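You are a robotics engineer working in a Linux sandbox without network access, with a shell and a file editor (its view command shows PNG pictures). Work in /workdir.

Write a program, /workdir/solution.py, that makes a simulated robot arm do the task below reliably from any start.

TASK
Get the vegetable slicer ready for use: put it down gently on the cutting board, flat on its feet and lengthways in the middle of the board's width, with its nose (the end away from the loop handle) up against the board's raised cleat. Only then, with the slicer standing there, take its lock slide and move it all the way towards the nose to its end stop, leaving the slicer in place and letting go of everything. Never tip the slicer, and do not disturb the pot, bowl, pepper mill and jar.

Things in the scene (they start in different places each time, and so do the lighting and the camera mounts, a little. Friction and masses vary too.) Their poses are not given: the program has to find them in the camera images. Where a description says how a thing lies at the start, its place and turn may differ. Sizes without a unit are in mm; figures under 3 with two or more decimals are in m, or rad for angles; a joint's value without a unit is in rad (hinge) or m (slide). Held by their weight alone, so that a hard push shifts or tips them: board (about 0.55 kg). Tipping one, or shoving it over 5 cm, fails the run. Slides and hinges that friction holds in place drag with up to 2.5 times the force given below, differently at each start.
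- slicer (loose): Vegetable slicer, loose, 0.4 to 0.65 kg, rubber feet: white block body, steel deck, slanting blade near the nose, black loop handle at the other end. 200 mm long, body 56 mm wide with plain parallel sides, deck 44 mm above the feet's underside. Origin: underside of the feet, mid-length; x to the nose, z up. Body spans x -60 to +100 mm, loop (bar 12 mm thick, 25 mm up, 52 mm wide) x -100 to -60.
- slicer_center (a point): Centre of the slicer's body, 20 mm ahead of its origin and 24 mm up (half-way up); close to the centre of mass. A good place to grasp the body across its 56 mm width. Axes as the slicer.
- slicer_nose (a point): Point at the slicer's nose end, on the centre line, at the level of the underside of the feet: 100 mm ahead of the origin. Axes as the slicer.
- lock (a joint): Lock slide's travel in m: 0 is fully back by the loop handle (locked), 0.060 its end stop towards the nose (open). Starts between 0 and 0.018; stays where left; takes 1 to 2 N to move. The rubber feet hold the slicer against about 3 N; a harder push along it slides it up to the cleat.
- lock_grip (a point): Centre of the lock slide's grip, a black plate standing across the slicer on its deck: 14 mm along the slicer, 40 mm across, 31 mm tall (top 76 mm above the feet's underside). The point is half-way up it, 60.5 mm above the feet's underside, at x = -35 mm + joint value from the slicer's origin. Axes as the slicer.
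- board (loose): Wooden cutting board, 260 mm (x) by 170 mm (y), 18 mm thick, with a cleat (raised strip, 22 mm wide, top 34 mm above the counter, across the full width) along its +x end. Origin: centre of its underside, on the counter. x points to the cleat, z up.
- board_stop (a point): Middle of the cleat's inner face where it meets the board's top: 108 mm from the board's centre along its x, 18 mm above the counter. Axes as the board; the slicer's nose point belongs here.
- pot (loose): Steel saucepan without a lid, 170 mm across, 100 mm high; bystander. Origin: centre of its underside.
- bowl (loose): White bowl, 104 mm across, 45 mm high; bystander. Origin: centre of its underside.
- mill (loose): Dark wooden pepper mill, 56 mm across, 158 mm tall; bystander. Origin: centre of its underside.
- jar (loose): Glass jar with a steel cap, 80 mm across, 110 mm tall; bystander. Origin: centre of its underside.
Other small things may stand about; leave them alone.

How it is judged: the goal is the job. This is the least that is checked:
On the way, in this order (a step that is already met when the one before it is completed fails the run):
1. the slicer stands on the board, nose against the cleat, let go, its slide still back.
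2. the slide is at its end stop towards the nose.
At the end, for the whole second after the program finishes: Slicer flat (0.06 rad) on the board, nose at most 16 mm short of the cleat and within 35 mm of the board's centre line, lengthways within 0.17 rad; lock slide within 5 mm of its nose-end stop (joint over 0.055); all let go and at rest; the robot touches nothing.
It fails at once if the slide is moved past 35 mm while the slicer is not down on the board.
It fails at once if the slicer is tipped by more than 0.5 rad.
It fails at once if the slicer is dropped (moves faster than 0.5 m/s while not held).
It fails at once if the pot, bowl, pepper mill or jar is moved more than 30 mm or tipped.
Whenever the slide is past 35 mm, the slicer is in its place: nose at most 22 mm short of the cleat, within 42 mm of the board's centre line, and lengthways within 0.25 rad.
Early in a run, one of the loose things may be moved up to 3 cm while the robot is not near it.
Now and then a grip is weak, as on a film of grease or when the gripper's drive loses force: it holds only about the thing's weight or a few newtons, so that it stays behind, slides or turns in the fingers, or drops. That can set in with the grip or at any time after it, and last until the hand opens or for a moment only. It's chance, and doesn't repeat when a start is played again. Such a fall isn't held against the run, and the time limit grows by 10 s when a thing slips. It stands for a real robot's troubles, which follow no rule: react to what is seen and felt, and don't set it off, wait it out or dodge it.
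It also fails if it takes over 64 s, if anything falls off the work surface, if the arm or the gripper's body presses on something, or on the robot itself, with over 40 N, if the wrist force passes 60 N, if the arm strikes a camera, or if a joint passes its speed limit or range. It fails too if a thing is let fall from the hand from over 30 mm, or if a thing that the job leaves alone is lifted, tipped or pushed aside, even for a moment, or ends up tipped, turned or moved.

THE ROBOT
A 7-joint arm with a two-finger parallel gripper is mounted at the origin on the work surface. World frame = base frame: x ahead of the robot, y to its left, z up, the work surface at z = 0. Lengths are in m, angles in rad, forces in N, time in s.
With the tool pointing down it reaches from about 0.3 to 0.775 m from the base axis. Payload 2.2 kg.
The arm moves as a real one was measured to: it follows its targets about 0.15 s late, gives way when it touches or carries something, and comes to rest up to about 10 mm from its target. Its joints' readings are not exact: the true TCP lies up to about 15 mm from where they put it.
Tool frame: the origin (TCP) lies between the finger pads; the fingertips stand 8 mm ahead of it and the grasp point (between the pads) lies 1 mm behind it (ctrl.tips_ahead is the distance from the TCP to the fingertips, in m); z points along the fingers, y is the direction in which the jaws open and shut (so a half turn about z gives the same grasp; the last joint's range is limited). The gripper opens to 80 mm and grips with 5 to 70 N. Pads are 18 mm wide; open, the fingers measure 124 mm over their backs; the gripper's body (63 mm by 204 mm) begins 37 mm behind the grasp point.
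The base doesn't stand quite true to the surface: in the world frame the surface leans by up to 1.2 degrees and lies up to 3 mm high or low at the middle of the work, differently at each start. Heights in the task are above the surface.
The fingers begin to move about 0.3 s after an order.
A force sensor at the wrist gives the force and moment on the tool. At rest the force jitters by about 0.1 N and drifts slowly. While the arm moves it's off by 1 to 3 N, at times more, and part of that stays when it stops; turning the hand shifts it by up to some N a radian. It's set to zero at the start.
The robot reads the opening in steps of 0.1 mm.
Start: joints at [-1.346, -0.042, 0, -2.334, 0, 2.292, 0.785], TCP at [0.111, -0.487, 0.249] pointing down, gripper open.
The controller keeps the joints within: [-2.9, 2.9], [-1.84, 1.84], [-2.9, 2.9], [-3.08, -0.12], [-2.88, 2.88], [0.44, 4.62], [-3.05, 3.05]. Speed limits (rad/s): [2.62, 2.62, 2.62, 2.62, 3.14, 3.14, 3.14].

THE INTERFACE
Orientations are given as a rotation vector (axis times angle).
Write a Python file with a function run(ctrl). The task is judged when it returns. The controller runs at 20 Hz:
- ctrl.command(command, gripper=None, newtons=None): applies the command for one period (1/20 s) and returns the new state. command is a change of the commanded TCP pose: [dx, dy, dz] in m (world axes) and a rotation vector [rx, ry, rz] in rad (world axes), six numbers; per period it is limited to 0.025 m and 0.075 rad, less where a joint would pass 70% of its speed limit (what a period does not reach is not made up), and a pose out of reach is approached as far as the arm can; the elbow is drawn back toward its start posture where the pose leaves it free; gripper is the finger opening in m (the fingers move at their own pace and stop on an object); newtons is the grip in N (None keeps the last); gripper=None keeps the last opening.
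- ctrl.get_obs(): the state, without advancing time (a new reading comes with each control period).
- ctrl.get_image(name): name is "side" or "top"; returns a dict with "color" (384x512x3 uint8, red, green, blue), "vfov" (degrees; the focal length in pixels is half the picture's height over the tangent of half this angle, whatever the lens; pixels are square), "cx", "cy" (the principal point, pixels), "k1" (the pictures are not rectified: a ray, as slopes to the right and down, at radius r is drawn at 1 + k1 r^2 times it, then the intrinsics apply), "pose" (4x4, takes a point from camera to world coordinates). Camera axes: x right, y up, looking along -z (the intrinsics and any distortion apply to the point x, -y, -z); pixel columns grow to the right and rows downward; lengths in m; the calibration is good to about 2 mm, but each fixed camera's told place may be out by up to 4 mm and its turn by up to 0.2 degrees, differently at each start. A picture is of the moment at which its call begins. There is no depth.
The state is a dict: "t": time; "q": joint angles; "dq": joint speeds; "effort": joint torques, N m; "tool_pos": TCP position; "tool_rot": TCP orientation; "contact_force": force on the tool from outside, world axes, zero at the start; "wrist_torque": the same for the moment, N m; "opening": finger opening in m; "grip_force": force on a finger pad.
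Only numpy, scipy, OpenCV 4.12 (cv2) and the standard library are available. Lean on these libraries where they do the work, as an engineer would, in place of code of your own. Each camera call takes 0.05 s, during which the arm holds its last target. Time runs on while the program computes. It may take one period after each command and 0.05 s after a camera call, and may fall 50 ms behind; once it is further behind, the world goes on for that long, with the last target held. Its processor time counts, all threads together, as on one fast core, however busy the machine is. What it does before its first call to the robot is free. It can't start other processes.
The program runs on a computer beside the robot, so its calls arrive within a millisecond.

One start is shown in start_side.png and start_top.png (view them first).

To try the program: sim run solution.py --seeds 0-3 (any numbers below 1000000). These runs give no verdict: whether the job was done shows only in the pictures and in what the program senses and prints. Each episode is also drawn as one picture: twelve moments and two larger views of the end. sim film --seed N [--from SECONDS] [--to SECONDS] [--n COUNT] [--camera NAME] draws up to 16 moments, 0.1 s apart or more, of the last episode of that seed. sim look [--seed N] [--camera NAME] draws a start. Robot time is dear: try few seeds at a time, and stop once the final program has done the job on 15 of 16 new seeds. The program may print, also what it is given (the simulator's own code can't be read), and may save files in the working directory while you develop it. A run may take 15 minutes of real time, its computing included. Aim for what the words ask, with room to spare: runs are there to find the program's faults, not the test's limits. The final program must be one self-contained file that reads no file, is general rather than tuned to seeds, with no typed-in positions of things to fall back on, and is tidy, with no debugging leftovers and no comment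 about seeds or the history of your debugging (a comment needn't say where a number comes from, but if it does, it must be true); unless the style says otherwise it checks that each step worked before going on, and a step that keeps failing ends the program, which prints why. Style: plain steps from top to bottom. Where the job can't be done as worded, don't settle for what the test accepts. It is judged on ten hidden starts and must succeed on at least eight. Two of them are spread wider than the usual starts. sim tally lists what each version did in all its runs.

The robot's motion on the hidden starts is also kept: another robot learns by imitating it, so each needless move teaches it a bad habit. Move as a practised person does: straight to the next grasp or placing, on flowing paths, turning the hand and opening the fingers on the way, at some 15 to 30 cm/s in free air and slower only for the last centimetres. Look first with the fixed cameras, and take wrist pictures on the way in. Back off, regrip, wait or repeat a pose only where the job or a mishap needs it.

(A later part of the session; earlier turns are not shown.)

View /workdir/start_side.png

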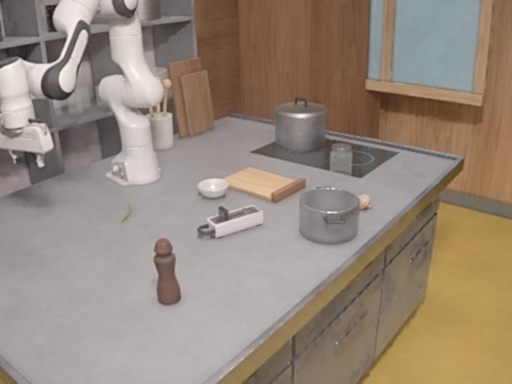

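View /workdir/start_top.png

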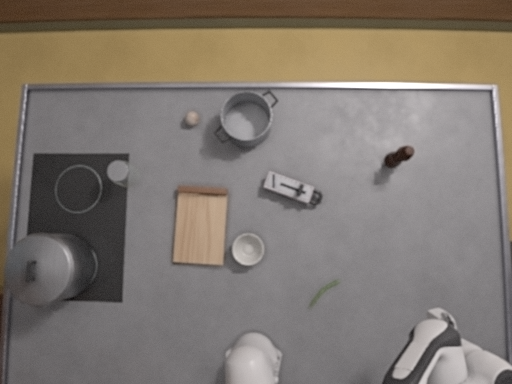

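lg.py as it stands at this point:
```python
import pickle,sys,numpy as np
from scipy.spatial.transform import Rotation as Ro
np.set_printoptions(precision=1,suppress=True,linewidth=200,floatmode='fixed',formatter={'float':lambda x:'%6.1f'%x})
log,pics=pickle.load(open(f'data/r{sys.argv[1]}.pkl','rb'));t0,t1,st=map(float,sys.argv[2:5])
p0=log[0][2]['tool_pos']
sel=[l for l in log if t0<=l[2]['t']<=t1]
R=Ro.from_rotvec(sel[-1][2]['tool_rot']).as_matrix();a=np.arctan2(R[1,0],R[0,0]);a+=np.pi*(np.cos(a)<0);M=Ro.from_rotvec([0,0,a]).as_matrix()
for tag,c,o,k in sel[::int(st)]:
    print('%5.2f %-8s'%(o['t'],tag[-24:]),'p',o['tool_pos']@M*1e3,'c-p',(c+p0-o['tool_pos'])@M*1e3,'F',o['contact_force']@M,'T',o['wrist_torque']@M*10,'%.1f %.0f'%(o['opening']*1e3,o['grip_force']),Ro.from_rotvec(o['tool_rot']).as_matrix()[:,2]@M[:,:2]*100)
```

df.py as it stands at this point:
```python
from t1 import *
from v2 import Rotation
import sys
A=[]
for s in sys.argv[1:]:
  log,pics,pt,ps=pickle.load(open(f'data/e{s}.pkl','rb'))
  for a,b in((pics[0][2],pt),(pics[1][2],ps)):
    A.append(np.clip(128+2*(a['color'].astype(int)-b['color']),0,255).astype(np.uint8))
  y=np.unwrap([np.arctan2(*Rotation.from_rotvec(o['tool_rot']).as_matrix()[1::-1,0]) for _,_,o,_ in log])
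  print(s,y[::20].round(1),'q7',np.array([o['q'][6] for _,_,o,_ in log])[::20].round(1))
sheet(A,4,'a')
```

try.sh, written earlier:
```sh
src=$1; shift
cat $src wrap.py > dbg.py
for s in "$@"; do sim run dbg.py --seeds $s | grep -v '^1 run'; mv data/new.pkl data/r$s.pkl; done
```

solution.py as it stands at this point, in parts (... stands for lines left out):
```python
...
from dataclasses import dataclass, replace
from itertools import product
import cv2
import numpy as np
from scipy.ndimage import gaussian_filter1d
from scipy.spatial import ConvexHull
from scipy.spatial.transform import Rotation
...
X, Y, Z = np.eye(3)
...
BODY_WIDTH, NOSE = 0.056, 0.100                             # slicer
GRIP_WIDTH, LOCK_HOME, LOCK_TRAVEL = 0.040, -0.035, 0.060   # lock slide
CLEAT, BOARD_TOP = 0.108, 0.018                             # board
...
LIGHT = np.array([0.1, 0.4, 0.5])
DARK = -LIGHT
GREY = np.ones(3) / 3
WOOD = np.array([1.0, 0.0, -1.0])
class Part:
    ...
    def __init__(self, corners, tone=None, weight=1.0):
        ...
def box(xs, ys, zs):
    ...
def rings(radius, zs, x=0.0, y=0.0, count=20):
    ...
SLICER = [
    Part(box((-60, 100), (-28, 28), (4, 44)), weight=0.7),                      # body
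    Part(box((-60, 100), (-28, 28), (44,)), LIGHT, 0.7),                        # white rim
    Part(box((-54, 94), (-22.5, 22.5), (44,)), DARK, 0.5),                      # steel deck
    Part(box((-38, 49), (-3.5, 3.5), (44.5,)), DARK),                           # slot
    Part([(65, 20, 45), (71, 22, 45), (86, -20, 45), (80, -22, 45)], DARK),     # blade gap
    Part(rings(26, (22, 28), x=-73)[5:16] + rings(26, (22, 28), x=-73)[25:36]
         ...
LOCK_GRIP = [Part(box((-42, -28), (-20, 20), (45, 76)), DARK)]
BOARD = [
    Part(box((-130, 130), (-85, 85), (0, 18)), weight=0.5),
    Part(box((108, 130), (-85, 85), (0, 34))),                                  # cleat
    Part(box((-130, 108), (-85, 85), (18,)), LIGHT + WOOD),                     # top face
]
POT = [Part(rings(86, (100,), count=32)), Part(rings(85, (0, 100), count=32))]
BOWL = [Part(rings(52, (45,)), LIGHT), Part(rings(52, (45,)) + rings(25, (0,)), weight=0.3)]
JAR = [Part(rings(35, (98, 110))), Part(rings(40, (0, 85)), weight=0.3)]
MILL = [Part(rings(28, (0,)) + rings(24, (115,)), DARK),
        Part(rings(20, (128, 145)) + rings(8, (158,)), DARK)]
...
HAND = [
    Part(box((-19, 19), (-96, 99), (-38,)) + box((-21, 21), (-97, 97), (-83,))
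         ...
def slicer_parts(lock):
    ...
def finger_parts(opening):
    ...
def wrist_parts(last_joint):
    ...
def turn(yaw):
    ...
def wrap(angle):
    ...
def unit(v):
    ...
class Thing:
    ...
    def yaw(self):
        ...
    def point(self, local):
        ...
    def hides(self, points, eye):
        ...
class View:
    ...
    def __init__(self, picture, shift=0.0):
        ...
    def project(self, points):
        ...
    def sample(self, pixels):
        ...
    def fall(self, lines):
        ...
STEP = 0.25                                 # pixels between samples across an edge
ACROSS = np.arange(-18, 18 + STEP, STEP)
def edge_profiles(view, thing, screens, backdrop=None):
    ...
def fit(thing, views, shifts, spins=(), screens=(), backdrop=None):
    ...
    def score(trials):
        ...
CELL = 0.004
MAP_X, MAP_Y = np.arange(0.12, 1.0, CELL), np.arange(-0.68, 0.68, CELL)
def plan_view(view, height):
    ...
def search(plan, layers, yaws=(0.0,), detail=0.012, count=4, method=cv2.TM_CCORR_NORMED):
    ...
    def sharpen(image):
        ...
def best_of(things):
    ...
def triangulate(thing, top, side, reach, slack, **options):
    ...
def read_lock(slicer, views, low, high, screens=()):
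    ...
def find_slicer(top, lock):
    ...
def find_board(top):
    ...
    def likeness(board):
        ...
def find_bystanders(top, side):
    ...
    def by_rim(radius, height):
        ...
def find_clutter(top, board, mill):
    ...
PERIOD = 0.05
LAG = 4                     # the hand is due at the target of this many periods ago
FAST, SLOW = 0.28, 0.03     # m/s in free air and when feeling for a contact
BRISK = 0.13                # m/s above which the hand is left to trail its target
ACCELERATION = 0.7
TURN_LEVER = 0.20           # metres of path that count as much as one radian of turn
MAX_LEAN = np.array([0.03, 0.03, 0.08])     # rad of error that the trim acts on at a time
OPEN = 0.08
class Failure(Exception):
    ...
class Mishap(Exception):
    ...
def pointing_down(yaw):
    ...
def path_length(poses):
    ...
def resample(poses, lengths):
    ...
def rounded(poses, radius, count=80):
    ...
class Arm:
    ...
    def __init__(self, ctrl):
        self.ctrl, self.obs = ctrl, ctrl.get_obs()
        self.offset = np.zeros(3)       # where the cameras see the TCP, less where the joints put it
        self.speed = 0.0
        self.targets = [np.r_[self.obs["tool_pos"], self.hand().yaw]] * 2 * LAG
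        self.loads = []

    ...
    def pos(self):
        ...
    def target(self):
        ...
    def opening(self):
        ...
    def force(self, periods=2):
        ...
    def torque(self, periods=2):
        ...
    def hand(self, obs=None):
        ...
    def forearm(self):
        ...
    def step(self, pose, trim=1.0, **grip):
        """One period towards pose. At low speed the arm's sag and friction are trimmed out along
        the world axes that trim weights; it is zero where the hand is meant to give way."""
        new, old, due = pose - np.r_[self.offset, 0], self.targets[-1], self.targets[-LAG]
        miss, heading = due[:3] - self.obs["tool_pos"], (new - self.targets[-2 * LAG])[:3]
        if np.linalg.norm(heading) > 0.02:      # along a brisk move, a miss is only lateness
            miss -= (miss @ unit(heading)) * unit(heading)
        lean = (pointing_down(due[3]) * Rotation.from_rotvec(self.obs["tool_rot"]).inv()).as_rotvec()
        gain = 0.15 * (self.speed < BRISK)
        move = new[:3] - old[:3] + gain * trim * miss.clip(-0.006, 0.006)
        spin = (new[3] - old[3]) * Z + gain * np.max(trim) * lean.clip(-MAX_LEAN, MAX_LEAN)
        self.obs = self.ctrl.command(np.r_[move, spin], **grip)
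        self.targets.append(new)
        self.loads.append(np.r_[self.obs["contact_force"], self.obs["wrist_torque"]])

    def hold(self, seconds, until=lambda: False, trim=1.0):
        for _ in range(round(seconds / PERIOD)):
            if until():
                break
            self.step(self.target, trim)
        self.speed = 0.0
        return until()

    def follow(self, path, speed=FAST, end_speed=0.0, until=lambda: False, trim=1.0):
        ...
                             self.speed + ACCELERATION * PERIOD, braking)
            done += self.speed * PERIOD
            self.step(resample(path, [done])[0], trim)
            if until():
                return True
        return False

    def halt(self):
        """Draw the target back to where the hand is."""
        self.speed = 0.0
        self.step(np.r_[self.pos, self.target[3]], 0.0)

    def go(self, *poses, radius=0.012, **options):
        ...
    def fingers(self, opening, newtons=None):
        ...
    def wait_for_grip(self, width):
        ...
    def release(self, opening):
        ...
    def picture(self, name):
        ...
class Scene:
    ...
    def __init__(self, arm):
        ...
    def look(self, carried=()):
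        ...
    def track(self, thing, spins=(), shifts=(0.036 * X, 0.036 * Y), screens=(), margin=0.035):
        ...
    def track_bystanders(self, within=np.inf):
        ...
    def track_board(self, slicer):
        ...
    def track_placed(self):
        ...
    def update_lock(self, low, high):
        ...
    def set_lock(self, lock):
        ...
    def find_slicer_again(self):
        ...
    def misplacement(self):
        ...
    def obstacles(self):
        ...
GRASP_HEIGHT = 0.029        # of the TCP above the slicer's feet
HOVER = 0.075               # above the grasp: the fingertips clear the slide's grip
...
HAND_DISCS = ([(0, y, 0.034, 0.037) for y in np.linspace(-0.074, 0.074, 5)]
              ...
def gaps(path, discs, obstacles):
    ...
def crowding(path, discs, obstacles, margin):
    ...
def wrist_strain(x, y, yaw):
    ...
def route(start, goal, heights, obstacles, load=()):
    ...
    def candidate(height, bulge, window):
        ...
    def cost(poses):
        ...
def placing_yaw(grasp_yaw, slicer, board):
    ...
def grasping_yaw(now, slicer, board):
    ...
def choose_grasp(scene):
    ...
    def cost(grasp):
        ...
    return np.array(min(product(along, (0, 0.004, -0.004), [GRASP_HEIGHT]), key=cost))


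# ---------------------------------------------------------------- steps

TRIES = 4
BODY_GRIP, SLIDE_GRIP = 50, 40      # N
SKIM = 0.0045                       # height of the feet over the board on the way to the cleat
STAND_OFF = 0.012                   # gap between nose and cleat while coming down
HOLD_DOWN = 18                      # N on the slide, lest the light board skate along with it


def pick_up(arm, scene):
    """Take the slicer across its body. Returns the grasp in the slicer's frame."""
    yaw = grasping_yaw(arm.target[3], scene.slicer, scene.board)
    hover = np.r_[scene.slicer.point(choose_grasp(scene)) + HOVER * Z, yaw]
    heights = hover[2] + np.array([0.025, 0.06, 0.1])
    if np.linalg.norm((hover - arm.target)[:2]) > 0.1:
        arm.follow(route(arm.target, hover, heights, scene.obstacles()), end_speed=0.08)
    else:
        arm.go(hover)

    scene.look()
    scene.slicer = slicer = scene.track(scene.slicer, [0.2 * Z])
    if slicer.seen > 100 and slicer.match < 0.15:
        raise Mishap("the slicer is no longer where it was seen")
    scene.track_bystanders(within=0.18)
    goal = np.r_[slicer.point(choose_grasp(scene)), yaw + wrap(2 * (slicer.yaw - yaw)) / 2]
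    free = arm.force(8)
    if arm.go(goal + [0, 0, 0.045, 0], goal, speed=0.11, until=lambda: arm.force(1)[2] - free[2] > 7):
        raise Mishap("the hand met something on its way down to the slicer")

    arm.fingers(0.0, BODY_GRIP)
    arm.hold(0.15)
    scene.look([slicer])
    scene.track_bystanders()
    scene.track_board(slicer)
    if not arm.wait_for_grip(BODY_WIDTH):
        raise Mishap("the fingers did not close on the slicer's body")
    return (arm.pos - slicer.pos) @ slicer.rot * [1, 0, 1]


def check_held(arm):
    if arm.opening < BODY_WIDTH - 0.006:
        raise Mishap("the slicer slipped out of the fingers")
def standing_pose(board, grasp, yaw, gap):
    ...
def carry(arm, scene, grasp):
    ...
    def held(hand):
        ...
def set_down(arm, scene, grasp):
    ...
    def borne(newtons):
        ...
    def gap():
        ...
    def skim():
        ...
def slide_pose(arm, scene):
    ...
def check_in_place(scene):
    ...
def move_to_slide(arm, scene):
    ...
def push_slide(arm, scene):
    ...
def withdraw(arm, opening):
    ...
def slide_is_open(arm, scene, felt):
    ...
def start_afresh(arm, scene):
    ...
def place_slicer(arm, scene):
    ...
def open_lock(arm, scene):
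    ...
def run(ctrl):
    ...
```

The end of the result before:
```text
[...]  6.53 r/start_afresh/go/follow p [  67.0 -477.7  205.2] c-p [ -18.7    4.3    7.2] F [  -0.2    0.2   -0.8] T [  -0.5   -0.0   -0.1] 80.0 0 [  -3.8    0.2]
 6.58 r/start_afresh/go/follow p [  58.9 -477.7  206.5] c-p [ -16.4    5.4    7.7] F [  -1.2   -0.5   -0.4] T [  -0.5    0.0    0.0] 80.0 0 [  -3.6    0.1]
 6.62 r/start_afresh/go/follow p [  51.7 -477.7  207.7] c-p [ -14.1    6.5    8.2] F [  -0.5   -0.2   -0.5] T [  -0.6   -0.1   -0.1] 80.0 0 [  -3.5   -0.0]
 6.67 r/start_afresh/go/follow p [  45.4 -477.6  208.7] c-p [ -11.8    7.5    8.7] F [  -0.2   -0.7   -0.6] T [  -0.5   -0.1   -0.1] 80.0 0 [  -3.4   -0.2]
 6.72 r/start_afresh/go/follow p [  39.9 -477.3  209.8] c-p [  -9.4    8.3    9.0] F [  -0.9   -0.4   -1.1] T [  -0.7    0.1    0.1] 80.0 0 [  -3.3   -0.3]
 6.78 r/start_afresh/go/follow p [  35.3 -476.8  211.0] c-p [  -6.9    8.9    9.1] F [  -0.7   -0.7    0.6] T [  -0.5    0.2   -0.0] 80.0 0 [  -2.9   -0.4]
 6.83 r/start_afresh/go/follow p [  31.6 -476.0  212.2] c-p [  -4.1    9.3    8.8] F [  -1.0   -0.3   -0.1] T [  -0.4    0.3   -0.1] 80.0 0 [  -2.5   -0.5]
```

```bash
cd /workdir && python3 lg.py 202 3.2 4.4 1; cat > ds.py <<'E'
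import pickle,sys,glob,numpy as np
from scipy.spatial.transform import Rotation as Ro
np.set_printoptions(precision=1,suppress=True,linewidth=220,formatter={'float':lambda x:'%5.1f'%x})
for s in sys.argv[1:]:
    log,pics=pickle.load(open(f'data/r{s}.pkl','rb'));p0=log[0][2]['tool_pos']
    idx=[i for i,l in enumerate(log) if l[0].endswith('pick_up/go/follow')]
    if not idx: continue
    seg=[idx[0]]
    for i in idx[1:]:
        if i==seg[-1]+1: seg.append(i)
        else: break
    seg=list(range(seg[0]-3,seg[-1]+8))
    P=np.array([log[i][2]['tool_pos'] for i in seg]);C=np.array([log[i][1]+p0 for i in seg])
    r=P[-1]*[1,1,0];R=np.linalg.norm(r);r/=R;t=np.cross([0,0,1],r)
    T=np.array([Ro.from_rotvec(log[i][2]['tool_rot']).as_matrix()[:,2] for i in seg])
    print(s,'R %.2f'%R);print(' z  ',P[::2,2]*1e3);print(' rad',(P[::2]-P[-1])@r*1e3);print(' crd',(C[::2]-P[-1])@r*1e3);print(' tlt',T[::2]@r*100);print(' tan',(P[::2]-P[-1])@t*1e3);print(' ctn',(C[::2]-P[-1])@t*1e3)
E
python3 ds.py 202 205 100 101 102 22 21 19
```

```text
 3.23 ce_slicer/pick_up/follow p [  13.2  560.6  140.5] c-p [ -19.9   34.0   -7.2] F [   1.2    0.3    0.9] T [   0.1   -0.2   -0.0] 80.5 0 [  -2.1    3.1]
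 3.27 ce_slicer/pick_up/follow p [   4.0  570.0  140.3] c-p [ -18.1   32.4   -7.4] F [   1.0   -0.1    0.1] T [   0.2   -0.1    0.0] 80.5 0 [  -2.3    3.1]
 3.33 ce_slicer/pick_up/follow p [  -4.6  579.0  140.0] c-p [ -16.2   30.6   -8.0] F [   0.5    1.0   -0.8] T [   0.4    0.1    0.0] 80.5 0 [  -2.4    3.0]
 3.38 ce_slicer/pick_up/follow p [ -12.6  587.5  139.4] c-p [ -14.1   28.4   -9.7] F [  -1.4   -1.1    0.1] T [   0.4    0.1   -0.1] 80.5 0 [  -2.6    2.8]
 3.42 ce_slicer/pick_up/follow p [ -19.8  595.2  138.5] c-p [ -11.6   25.6  -12.8] F [  -1.4    1.3    1.4] T [   0.5    0.2   -0.1] 80.5 0 [  -2.7    2.7]
 3.48 ce_slicer/pick_up/follow p [ -26.2  602.2  137.0] c-p [  -8.3   21.8  -16.8] F [  -0.9    0.9    1.6] T [   0.7    0.3   -0.1] 80.5 0 [  -2.7    2.5]
 3.52 ce_slicer/pick_up/follow p [ -31.5  608.3  134.4] c-p [  -3.8   18.5  -20.4] F [  -1.0    0.8    1.5] T [   0.8    0.5   -0.1] 80.5 0 [  -2.7    2.3]
 3.58 ce_slicer/pick_up/follow p [ -35.6  613.0  130.4] c-p [   0.2   15.7  -21.9] F [  -0.2    0.3    1.3] T [   0.9    0.7   -0.1] 80.5 0 [  -2.7    2.0]
 3.62 ce_slicer/pick_up/follow p [ -38.1  616.4  124.9] c-p [   3.4   13.2  -18.0] F [  -0.9    0.4    0.5] T [   0.8    0.8   -0.0] 80.5 0 [  -2.6    1.6]
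 3.77 slicer/pick_up/go/follow p [ -37.6  622.8  107.0] c-p [   3.5    7.2   -5.4] F [   0.3   -0.4   -1.1] T [   0.6   -0.4    0.0] 80.5 0 [  -1.8    0.2]
 3.83 slicer/pick_up/go/follow p [ -36.6  624.4  103.9] c-p [   2.8    6.0   -7.7] F [  -0.5    0.1   -0.9] T [   0.8   -0.2   -0.1] 80.5 0 [  -1.7    0.1]
 3.88 slicer/pick_up/go/follow p [ -35.7  625.6  102.0] c-p [   1.9    5.0  -11.2] F [  -0.8   -0.3    0.4] T [   1.1   -0.3   -0.1] 80.5 0 [  -1.5   -0.0]
 3.92 slicer/pick_up/go/follow p [ -34.8  625.9  100.0] c-p [   0.9    4.7  -14.6] F [  -0.4    0.1    0.9] T [   1.0   -0.4   -0.0] 80.5 0 [  -1.3   -0.2]
 3.98 slicer/pick_up/go/follow p [ -34.0  625.4   97.0] c-p [   0.1    5.1  -17.2] F [   0.3    0.1    0.7] T [   0.9   -0.3   -0.2] 80.5 0 [  -0.9   -0.6]
 4.03 slicer/pick_up/go/follow p [ -33.7  624.3   93.0] c-p [  -0.6    6.2  -18.7] F [   0.6   -0.3    0.1] T [   0.9   -0.3   -0.1] 80.5 0 [  -0.6   -1.2]
 4.08 slicer/pick_up/go/follow p [ -33.7  622.9   88.1] c-p [  -1.0    7.8  -19.3] F [  -0.8   -1.2    0.3] T [   0.9   -0.2   -0.1] 80.5 0 [  -0.2   -1.9]
 4.12 slicer/pick_up/go/follow p [ -33.9  621.5   82.6] c-p [  -1.1    9.6  -19.4] F [  -0.3   -1.5   -0.4] T [   0.4   -0.2    0.1] 80.5 0 [   0.1   -2.6]
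 4.17 slicer/pick_up/go/follow p [ -34.4  620.7   76.9] c-p [  -1.0   11.1  -19.2] F [   1.7   -1.5   -0.4] T [   0.5    0.0   -0.1] 80.5 0 [   0.4   -3.1]
 4.22 slicer/pick_up/go/follow p [ -34.9  620.5   71.2] c-p [  -0.7   12.0  -19.0] F [   0.3   -0.4    0.6] T [   0.7    0.2   -0.1] 80.5 0 [   0.5   -3.2]
 4.28 slicer/pick_up/go/follow p [ -35.4  620.9   65.4] c-p [  -0.4   12.4  -18.8] F [   0.5   -0.3    0.3] T [   0.8    0.2   -0.1] 80.5 0 [   0.6   -3.1]
 4.33 slicer/pick_up/go/follow p [ -35.7  621.5   59.7] c-p [  -0.2   12.5  -18.3] F [  -0.1   -0.3   -0.3] T [   0.7    0.4   -0.1] 80.5 0 [   0.7   -2.8]
 4.38 slicer/pick_up/go/follow p [ -35.8  624.6   56.3] c-p [  -0.2   10.0  -19.3] F [  -0.2    1.1    8.9] T [   7.2    1.4    0.6] 80.4 4 [   0.7   -1.6]
202 R 0.63
 z   [134.4 124.9 103.9 100.0  93.0  82.6  71.2  59.7  55.3  54.8  54.8  56.0]
 rad [-23.6 -15.1  -7.2  -5.8  -7.5 -10.3 -11.1 -10.2  -3.9  -0.7  -0.5   0.0]
 crd [ -4.9  -2.0  -1.4  -1.2  -1.2  -0.6   0.8   2.3   2.0   1.3  -0.4  -0.4]
 tlt [  2.5   1.8   0.2  -0.1  -1.1  -2.6  -3.2  -2.9  -0.5   0.5   0.6   0.8]
 tan [ -3.0   3.2   1.2  -0.7  -1.7  -1.3  -0.2   0.5   0.3   0.2   0.3   0.0]
 ctn [ -0.2  -1.0  -1.9  -1.9  -1.5  -0.7  -0.2  -0.0  -0.1  -0.1  -0.0  -0.0]
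205 R 0.56
 z   [128.7 119.1  98.6  96.9  90.1  79.3  67.1  55.1  43.9  35.2  30.7  30.6  30.6]
 rad [-19.7 -14.4  -8.1  -7.4  -9.1 -10.3  -9.5  -7.8  -6.0  -4.3  -2.6  -0.2   0.0]
 crd [ -6.6  -4.7  -2.8  -1.7  -0.8   0.6   2.3   3.6   4.5   4.7   4.5   4.2   4.2]
 tlt [  2.8   1.9  -0.3  -0.4  -1.5  -2.5  -2.5  -2.1  -1.5  -0.8  -0.3   0.4   0.5]
 tan [ -1.2   3.6   0.0  -0.9  -1.0  -0.4   0.4   0.7   0.6   0.4   0.3   0.4   0.0]
 ctn [  0.4  -0.7  -1.3  -1.0  -0.4   0.2   0.6   0.7   0.8   0.8   1.0   1.0   1.0]
100 R 0.60
 z   [128.0 120.2 101.8  97.7  90.7  80.4  68.9  57.1  45.9  36.6  31.6  31.3  31.4]
 rad [-20.0 -15.9 -12.0 -10.2  -9.9 -10.2  -9.1  -7.5  -6.0  -4.6  -3.0  -0.3   0.0]
 crd [ -8.2  -6.2  -3.5  -1.3   0.3   1.7   3.2   4.4   5.2   5.4   5.3   5.1   5.1]
 tlt [  2.1   1.5  -0.3  -0.6  -1.3  -2.4  -2.6  -2.3  -1.7  -1.0  -0.4   0.3   0.5]
 tan [ -8.0  -3.4  -3.8  -4.7  -3.4  -1.2   0.3   0.4   0.1   0.0   0.3   0.7   0.0]
 ctn [ -5.6  -5.9  -4.7  -2.9  -1.4  -0.5  -0.2  -0.1   0.1   0.3   0.6   0.7   0.7]
101 R 0.51
 z   [121.6 114.4  92.6  90.9  86.2  78.4  68.7  58.0  46.9  36.3  29.0  26.7  28.2]
 rad [  7.9  11.5  16.1  15.4  10.3   3.6  -1.8  -4.7  -5.4  -6.1  -5.8  -4.0   0.0]
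 crd [ 18.3  20.1  15.0   9.0   3.6   0.8   0.1   0.4   1.3   2.2   2.8   3.7   3.7]
 tlt [  2.5   1.8  -0.8  -1.1  -2.2  -2.8  -2.5  -1.8  -1.0  -0.3   0.2   0.6   1.3]
 tan [ 12.5  19.7  18.0  14.6   8.3   2.3  -1.0  -1.2   0.0   1.2   1.4   0.9   0.1]
 ctn [ 17.3  17.2  10.9   5.4   1.2  -0.3  -0.0   0.6   1.0   1.0   0.8   0.5   0.5]
102 R 0.58
 z   [126.7 118.1  97.3  95.6  89.7  80.4  70.3  59.7  48.8  38.6  31.9  30.2  31.6]
 rad [  4.6   9.8  16.0  15.3   9.8   2.4  -2.2  -4.0  -4.2  -4.0  -3.6  -2.9   0.1]
 crd [ 17.9  20.1  14.8   8.8   4.0   1.9   1.8   2.3   3.1   3.9   4.2   4.8   4.8]
 tlt [  2.5   1.9   0.0  -0.3  -1.6  -3.2  -3.3  -2.6  -1.7  -0.8  -0.0   0.5   1.1]
 tan [ -9.9  -5.1  -7.5  -7.2  -4.7  -1.3   1.0   1.5   0.8   0.2   0.2   0.3   0.5]
 ctn [ -8.2  -8.8  -6.4  -3.4  -0.9   0.4   0.8   0.8   0.8   1.1   1.3   1.6   1.6]
22 R 0.58
 z   [132.2 123.5 102.1 100.7  94.0  83.1  70.6  58.4  47.3  38.0  32.2  30.9  31.6]
 rad [-23.2 -17.9 -11.0  -9.8 -10.6 -10.7  -9.2  -7.2  -5.4  -4.0  -2.6  -1.2   0.0]
 crd [ -9.7  -7.3  -4.1  -1.8  -0.1   1.6   3.2   4.5   5.3   5.6   5.5   5.0   5.0]
 tlt [  2.3   1.5  -0.7  -0.7  -1.6  -2.5  -2.5  -2.0  -1.4  -0.7  -0.2   0.1   0.4]
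 tan [ -6.3   1.2  -1.2  -2.1  -1.7  -0.4   0.5   0.7   0.3  -0.0  -0.1  -0.0   0.1]
 ctn [ -2.8  -2.6  -2.8  -2.1  -1.4  -0.9  -0.8  -0.9  -0.9  -0.9  -0.8  -0.7  -0.7]
21 R 0.54
 z   [130.2 121.1  98.7  96.3  89.5  78.9  66.9  55.0  43.9  34.6  29.1  28.6  28.5]
 rad [-16.2  -9.3  -2.6  -2.7  -5.6  -8.5  -9.2  -8.3  -6.7  -4.9  -3.1  -0.1   0.0]
 crd [ -1.0   1.3   0.9   0.1  -0.2   0.6   2.1   3.5   4.5   4.8   4.8   4.6   4.6]
 tlt [  2.8   2.1  -0.4  -0.7  -1.9  -2.8  -2.7  -2.1  -1.4  -0.7  -0.2   0.5   0.5]
 tan [ -1.3   4.6   2.3   0.9  -0.2  -0.2   0.5   1.1   1.3   1.4   1.4   1.1   0.0]
 ctn [  2.1   1.4   0.3   0.1   0.4   1.0   1.6   1.9   2.0   2.0   2.0   2.0   2.0]
19 R 0.60
 z   [124.7 116.3  95.3  93.1  86.3  75.4  63.2  51.2  40.1  31.1  26.2  26.4  26.3]
 rad [-17.8 -13.4  -7.8  -6.6  -8.0  -9.6  -9.1  -7.6  -6.0  -4.3  -2.7   0.0   0.0]
 crd [ -6.0  -4.0  -2.2  -1.1  -0.4   0.8   2.3   3.6   4.5   4.7   4.6   4.4   4.4]
 tlt [  2.5   1.8  -0.1  -0.2  -1.2  -2.4  -2.6  -2.2  -1.5  -0.9  -0.3   0.4   0.4]
 tan [  2.0   9.7   7.4   5.0   2.1   0.3   0.2   0.9   1.5   1.4   0.9   0.1   0.0]
 ctn [  5.8   5.7   2.3   0.2  -0.8  -0.6  -0.2  -0.0  -0.1  -0.2  -0.4  -0.4  -0.4]
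```

```bash
cd /workdir && python3 - <<'E'
s=open('mot.py').read()
s=s.replace('''        self.speed = 0.0
        self.targets = [''','''        self.speed, self.lead = 0.0, np.zeros(6)
        self.targets = [''')
s=s.replace('''        self.obs = self.ctrl.command(np.r_[move, spin], **grip)
''','''        self.obs = self.ctrl.command(np.r_[move, spin] + self.lead / 2, **grip)
        self.lead /= 2
''')
s=s.replace('''    def halt(self):''','''    def take_up_slack(self):
        """Friction in the wrist swings a sinking hand towards the base; lean the command against it."""
        out = unit(self.pos * [1, 1, 0])
        self.lead = np.r_[0.007 * out, 0.025 * np.cross(out, Z)]

    def halt(self):''')
s=s.replace('''    free = arm.force(8)
    if arm.go(goal + [0, 0, 0.045, 0], goal, speed=0.11, until=lambda: arm.force(1)[2] - free[2] > 7):
        raise Mishap("the hand met something on its way down to the slicer")
''','''    free = arm.force(8)

    def touched():
        return arm.force(1)[2] - free[2] > 7

    def centred():
        return abs((arm.pos - goal[:3]) @ slicer.rot[:, 1]) < 0.006

    arm.take_up_slack()
    if not arm.go(goal + [0, 0, 0.048, 0], goal + [0, 0, 0.034, 0], speed=0.11, end_speed=0.11, until=touched):
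        if not centred():
            print("  wait", ((arm.pos - goal[:3]) @ slicer.rot * 1e3).round(1))  #DBG
            arm.hold(1.0, centred)
        arm.go(goal, speed=0.11, until=touched)
    if touched():
        raise Mishap("the hand met something on its way down to the slicer")
''')
open('mot.py','w').write(s)
E
cat vis.py mot.py > v2.py; bash try.sh v2.py 202 205; python3 ds.py 202 205
```

```text
seed 202: ran (20.15 s, 0.85 s of it while the program computed)
  peaks (forces smoothed over 0.04 s; joint_speed as a share of its limit): {'wrist_N': 21.23, 'joint_speed': 0.4}
  printed:
    look 3.76 0.76 0.49 [1.1 1.2 1.4]
      track 7 0.34 0.33 325 [ 1.8 -1.1  0. ] [ 0.    0.   -0.02]
    look 4.86 0.75 0.51 [-0.6  1.   2.3]
      track 2 0.54 0.54 687 [ 0.  -0.4  0. ] [0. 0. 0.]
      track 2 0.27 0.29 95 [2.6 2.6 0. ] [0. 0. 0.]
      track 2 0.48 0.47 163 [-0.4  0.   0. ] [0. 0. 0.]
      track 2 0.54 0.53 294 [ 1.7 -1.   0. ] [0. 0. 0.]
      track 3 0.09 0.48 822 [-25.6  12.7   0. ] [ 0.    0.   -0.01]
      grasp [27.5 -0.6 30.2] 18.0
    look 8.38 0.74 0.36 [ 2.   4.1 -1.6]
      track 7 0.25 0.41 273 [2.4 0.6 5.7] [-0.    0.01  0.  ]
      track 3 0.48 0.49 426 [0.8 0.  0. ] [0.   0.   0.01]
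      skim -4.0 6.7 [-1.9 -0.2  1.5]
      early 6.7
      level 3.2 -6.8 3.7
      down -7.4 3.4
    look 12.6 0.75 0.35 [1.6 5.  0. ]
      track 7 0.17 0.26 445 [-6.2 -1.7  3. ] [0. 0. 0.]
      track 3 0.4 0.43 484 [-4.5 -1.2 -1.1] [0. 0. 0.]
      place 5.7 3.3 0.0
      slide True 47.8 42.0 [-5.9 -1.7 18.5] 3.9 39.9
    look 16.69 0.76 0.38 [ 2.   5.1 -0.4]
      track 7 0.12 0.23 436 [8.  2.2 3. ] [0. 0. 0.]
      track 3 0.44 0.45 440 [ 1.7  0.5 -1.1] [0. 0. 0.]
      lock 60.2 0.5 50
      place -3.8 3.3 0.0
    Done: nose -4 mm from the cleat and 3 mm from the centre line, slide at 60 mm.
    EVAL t 16.8 gap -0.7 lat -3.8 yaw -0.030 lock 59.5 (0.49 0.45) board moved [-12.2  18.5] 0.004
    EVAL bystanders moved [0, 1, 0, 1]
seed 202 drawn, picture: /workdir/pics/film_61_202.png
seed 205: ran (18.67 s, 1.12 s of it while the program computed)
  peaks (forces smoothed over 0.04 s; joint_speed as a share of its limit): {'wrist_N': 24.79, 'joint_speed': 0.21}
  printed:
    look 4.15 0.74 0.55 [-2.2  1.4 -3.8]
      track 7 0.37 0.4 426 [ 0.  -0.6  0. ] [0.   0.   0.04]
    look 5.2 0.76 0.55 [-2.3  0.9 -4.2]
      track 2 0.54 0.54 694 [ 0.4 -0.4  0. ] [0. 0. 0.]
      track 2 0.57 0.57 97 [ 0.6 -2.6  0. ] [0. 0. 0.]
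      track 2 0.52 0.52 164 [0.  0.5 0. ] [0. 0. 0.]
      track 2 0.52 0.52 282 [ 0. -1.  0.] [0. 0. 0.]
      track 3 0.07 0.51 784 [-10.8  22.9   0. ] [0.   0.   0.01]
      grasp [23.4 -4.1 27.9] 13.5
    look 7.63 0.73 0.46 [-1.7  2.7 -4.8]
      track 7 0.43 0.44 196 [ 0.6 -0.2  1.3] [ 0.    0.01 -0.  ]
      track 3 0.41 0.41 400 [-1.  -0.5  0. ] [0.   0.   0.01]
      skim 1.0 4.9 [-1.8  1.1  2.3]
      early 4.9
      level 4.8 -6.1 6.4
      down -8.9 5.0
    look 11.58 0.74 0.52 [-1.6  3.  -3.8]
      track 7 0.3 0.39 323 [-3.6  1.2  2.6] [0. 0. 0.]
      track 3 0.36 0.45 488 [-7.1  2.4 -0.4] [0. 0. 0.]
      place -2.5 2.1 0.0
      slide True 42.5 46.5 [-5.7  1.8 20.4] 1.5 39.6
    look 15.13 0.73 0.49 [-0.5  3.2 -5.6]
      track 7 0.44 0.45 337 [ 2.4 -0.8  1.5] [0. 0. 0.]
      track 3 0.46 0.46 368 [ 2.4 -0.8  1.3] [0. 0. 0.]
      lock 62.1 0.57 52
      place -2.5 2.1 0.0
    Done: nose -2 mm from the cleat and 2 mm from the centre line, slide at 60 mm.
    EVAL t 15.2 gap -1.9 lat 6.6 yaw 0.021 lock 54.3 (0.54 0.43) board moved [-14.1  18.2] 0.004
    EVAL bystanders moved [2, 0, 1, 2]
seed 205 drawn, picture: /workdir/pics/film_62_205.png
202 R 0.63
 z   [134.4 124.9 104.0 100.6  94.2  83.5  71.1  59.9  49.5  39.8  32.9  30.7  32.1]
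 rad [-23.2 -14.7  -6.7  -3.7  -3.2  -4.0  -4.5  -4.5  -4.5  -4.5  -4.0  -3.0  -0.4]
 crd [ -4.5  -1.6   4.5   6.1   6.0   5.7   5.5   5.3   5.2   5.0   5.0   4.6   4.6]
 tlt [  2.5   1.7   0.2   0.2  -0.5  -1.2  -1.4  -1.1  -0.8  -0.4   0.0   0.3   1.0]
 tan [ -2.4   3.7   1.8  -0.4  -1.5  -0.6   0.9   1.8   1.7   1.1   0.6   0.3   0.3]
 ctn [  0.3  -0.4  -1.2  -1.1  -0.4   0.6   1.2   1.3   1.2   1.2   1.3   1.7   1.7]
205 R 0.56
 z   [128.7 119.1  99.6  96.5  90.3  79.5  66.9  55.1  44.3  35.7  31.0  30.7  30.7]
 rad [-19.6 -14.4  -9.5  -6.2  -3.8  -2.9  -3.0  -3.3  -3.4  -3.3  -2.5  -0.3   0.0]
 crd [ -6.5  -4.6   2.9   5.8   6.4   6.0   5.6   5.3   5.0   4.9   4.5   4.3   4.3]
 tlt [  2.8   1.9  -0.3  -0.3  -0.4  -0.5  -0.6  -0.5  -0.4  -0.2   0.1   0.5   0.6]
 tan [ -0.5   4.3   1.4  -0.8  -1.7  -0.8   0.7   1.5   1.5   1.0   0.6   0.5   0.0]
 ctn [  1.1  -0.0  -1.0  -1.0  -0.2   0.8   1.3   1.4   1.3   1.2   1.3   1.4   1.4]
```

```bash
cd /workdir && sed -i 's/^SKIM = 0.0045 /SKIM = 0.006  /' mot.py && cat vis.py mot.py > v2.py && bash try.sh v2.py 210 211 212 | grep -v 'track 2'; python3 ds.py 210 211 212 | grep -v 'ctn\|crd'
```

```text
seed 210: ran (17.87 s, 0.97 s of it while the program computed)
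  peaks (forces smoothed over 0.04 s; joint_speed as a share of its limit): {'wrist_N': 21.01, 'joint_speed': 0.29}
  printed:
    look 2.39 0.76 0.46 [-0.5 -0.4  5.9]
      track 7 0.13 0.33 424 [-15.   15.2   0. ] [ 0.    0.   -0.07]
      wait [ 3.7  8.5 48.7]
    look 3.81 0.76 0.44 [-1.1 -0.3  6.2]
      track 3 0.39 0.39 681 [0.5 0.4 0. ] [0.   0.   0.01]
      grasp [20.   1.  31.4] 11.8
    look 7.77 0.73 0.53 [-0.9 -5.8  6.1]
      track 7 0.29 0.33 212 [-0.6  0.   2.8] [-0.   -0.01 -0.  ]
      track 3 0.31 0.31 328 [-1.1 -1.   0. ] [0.   0.   0.03]
      skim -5.3 5.5 [-1.3 -0.9 -0.3]
      down -6.0 0.9
    look 10.93 0.73 0.51 [-1.  -6.   4.7]
      track 7 0.3 0.3 337 [-2.5  0.1 -0.4] [0. 0. 0.]
      track 3 0.3 0.35 340 [-4.   0.1 -2.3] [0. 0. 0.]
      place -5.1 0.8 0.0
      slide True 48.4 48.2 [-4.7  1.1 19.8] 2.4 39.9
    look 14.44 0.74 0.47 [-0.6 -4.8  3.2]
      track 7 0.33 0.33 305 [ 1.2 -0.   0.2] [0. 0. 0.]
      track 3 0.38 0.39 233 [ 3.8 -0.1  2.6] [0. 0. 0.]
      lock 62.9 0.45 42
      place -5.1 0.8 0.0
    Done: nose -5 mm from the cleat and 1 mm from the centre line, slide at 60 mm.
    EVAL t 14.5 gap 1.1 lat 6.0 yaw 0.044 lock 58.8 (0.49 0.29) board moved [3.5 0.3] 0.007
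    EVAL bystanders moved [6, 1, 1, 0]
seed 210 drawn, picture: /workdir/pics/film_63_210.png
seed 211: ran (19.17 s, 0.78 s of it while the program computed)
  peaks (forces smoothed over 0.04 s; joint_speed as a share of its limit): {'wrist_N': 21.28, 'joint_speed': 0.39}
  printed:
    look 4.38 0.77 0.53 [-5.3 -7.7  1. ]
      track 7 0.39 0.38 369 [1.7 0.  0. ] [0. 0. 0.]
    look 5.47 0.78 0.5 [-6.1 -7.8 -0.3]
      track 3 0.16 0.51 772 [-11.  13.   0.] [ 0.  0. -0.]
      grasp [15.8  4.3 27.9] 9.8
    look 9.23 0.78 0.5 [-3.8 -1.5  1.3]
      track 7 0.33 0.38 204 [-5.  -0.1  2.6] [-0.    0.04  0.  ]
      track 3 0.48 0.48 426 [-1.  0.  0.] [0. 0. 0.]
      skim -4.4 5.2 [-0.6 -0.3  0.4]
      down -6.0 1.7
    look 12.29 0.78 0.49 [-3.  -1.3  1.3]
      track 7 0.31 0.32 311 [0.5 0.  2.3] [0. 0. 0.]
      track 3 0.43 0.44 418 [-2.5 -0.1  0. ] [0. 0. 0.]
      place -0.9 0.4 0.0
      slide True 48.7 50.2 [-5.3 -0.1 19. ] 3.0 39.7
    look 15.74 0.78 0.44 [-3.1 -1.3 -0.8]
      track 7 0.35 0.37 352 [0.5 0.  1.9] [0. 0. 0.]
      track 3 0.48 0.48 305 [-2.  -0.1 -0.4] [0. 0. 0.]
      lock 61.3 0.55 45
      place -0.9 0.4 0.0
    Done: nose -1 mm from the cleat and 0 mm from the centre line, slide at 60 mm.
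    EVAL t 15.8 gap -0.8 lat 3.3 yaw 0.001 lock 68.0 (0.53 0.40) board moved [-5.6 12.6] -0.008
    EVAL bystanders moved [1, 0, 1, 2]
seed 211 drawn, picture: /workdir/pics/film_64_211.png
seed 212: ran (17.24 s, 0.99 s of it while the program computed)
  peaks (forces smoothed over 0.04 s; joint_speed as a share of its limit): {'wrist_N': 22.3, 'joint_speed': 0.26}
  printed:
    look 3.33 0.75 0.34 [-2.3 -0.7 -1.8]
      track 7 0.35 0.36 389 [-1.  0.  0.] [0.   0.   0.03]
    look 4.48 0.75 0.32 [-2.  -1.1 -4.1]
      track 3 0.19 0.5 728 [-8. 18.  0.] [0. 0. 0.]
      grasp [21.1 -4.4 26.3] 10.7
    look 7.35 0.69 0.49 [-2.7 -4.8 -2.4]
      track 7 0.31 0.35 229 [-2.5 -0.3 -2.4] [ 0. -0.  0.]
      track 3 0.43 0.43 359 [-2.5 -1.1  0. ] [0.   0.   0.03]
      skim -1.4 5.9 [-0.7 -0.3  0.9]
      down -3.2 5.6
    look 10.21 0.68 0.49 [-3.5 -4.3 -3.1]
      track 7 0.3 0.33 363 [-3.5 -0.4  2.3] [0. 0. 0.]
      track 3 0.4 0.43 395 [-4.5 -0.5 -0.8] [0. 0. 0.]
      place 0.7 1.6 0.0
      slide True 46.4 49.3 [-5.8 -0.8 19.6] 3.5 39.8
    look 13.81 0.67 0.42 [-3.5 -3.6 -4.8]
      track 7 0.27 0.31 327 [-5.6 -0.6 -1.5] [0. 0. 0.]
      track 3 0.45 0.48 309 [-4.5 -0.5 -0.8] [0. 0. 0.]
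      lock 59.8 0.6 39
      place 6.3 1.6 0.0
    Done: nose 6 mm from the cleat and 2 mm from the centre line, slide at 60 mm.
    EVAL t 13.9 gap 1.6 lat 2.6 yaw -0.020 lock 59.8 (0.48 0.45) board moved [-4.5 18.7] 0.005
    EVAL bystanders moved [1, 40, 1, 4]
seed 212 drawn, picture: /workdir/pics/film_65_212.png
210 R 0.47
 z   [141.1 134.7 111.7 109.0 102.6  92.4  81.8  72.5  66.9  65.3]
 rad [  6.2   9.1  14.4  17.2  17.0  12.4   6.7   2.3   0.5   0.4]
 tlt [  0.1  -0.7  -1.9  -0.7   0.2   0.4   0.4   0.4   0.5   0.6]
 tan [-18.0  -5.9  -4.4  -5.9  -4.5  -1.5   1.0   1.7   1.4   0.4]
211 R 0.65
 z   [136.3 128.8 106.0 101.7  96.1  86.3  74.2  62.1  50.9  41.0  34.3  32.2  32.8]
 rad [-34.5 -24.8 -17.4 -12.8  -7.9  -5.3  -4.1  -3.5  -3.3  -3.1  -2.6  -1.6   0.0]
 tlt [  2.8   2.3   0.4   0.5   0.5  -0.2  -0.9  -1.1  -1.0  -0.6  -0.2   0.2   0.4]
 tan [ -8.1  -0.8  -0.6  -2.5  -2.2   0.4   2.9   3.6   3.0   2.1   1.5   1.4   2.1]
212 R 0.56
 z   [133.1 125.2 104.8 103.1  96.4  84.6  71.9  62.3  53.2  43.9  36.5  33.7  34.3]
 rad [-15.6 -12.4  -7.8  -5.1  -3.1  -2.5  -2.4  -2.1  -2.2  -2.8  -2.8  -1.9   0.0]
 tlt [  2.6   1.7  -0.6  -0.5  -0.3  -0.2  -0.3  -0.2  -0.1  -0.1  -0.0   0.2   0.5]
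 tan [ -6.8   0.8  -1.3  -2.6  -2.0  -0.3   0.9   1.0   0.5   0.3   0.4   0.4   0.1]
```

```bash
cd /workdir && python3 df.py 212
```

View /workdir/pics/a.png

```text
212 [-1.3 -0.7  0.2  0.8  0.8  0.6  0.2  0.1  0.1  0.1  0.1  0.1  0.1] q7 [ 0.8  0.5  0.  -0.3 -0.3  0.1  0.9  1.1  1.1  1.1  1.1  1.1  1.1]
```

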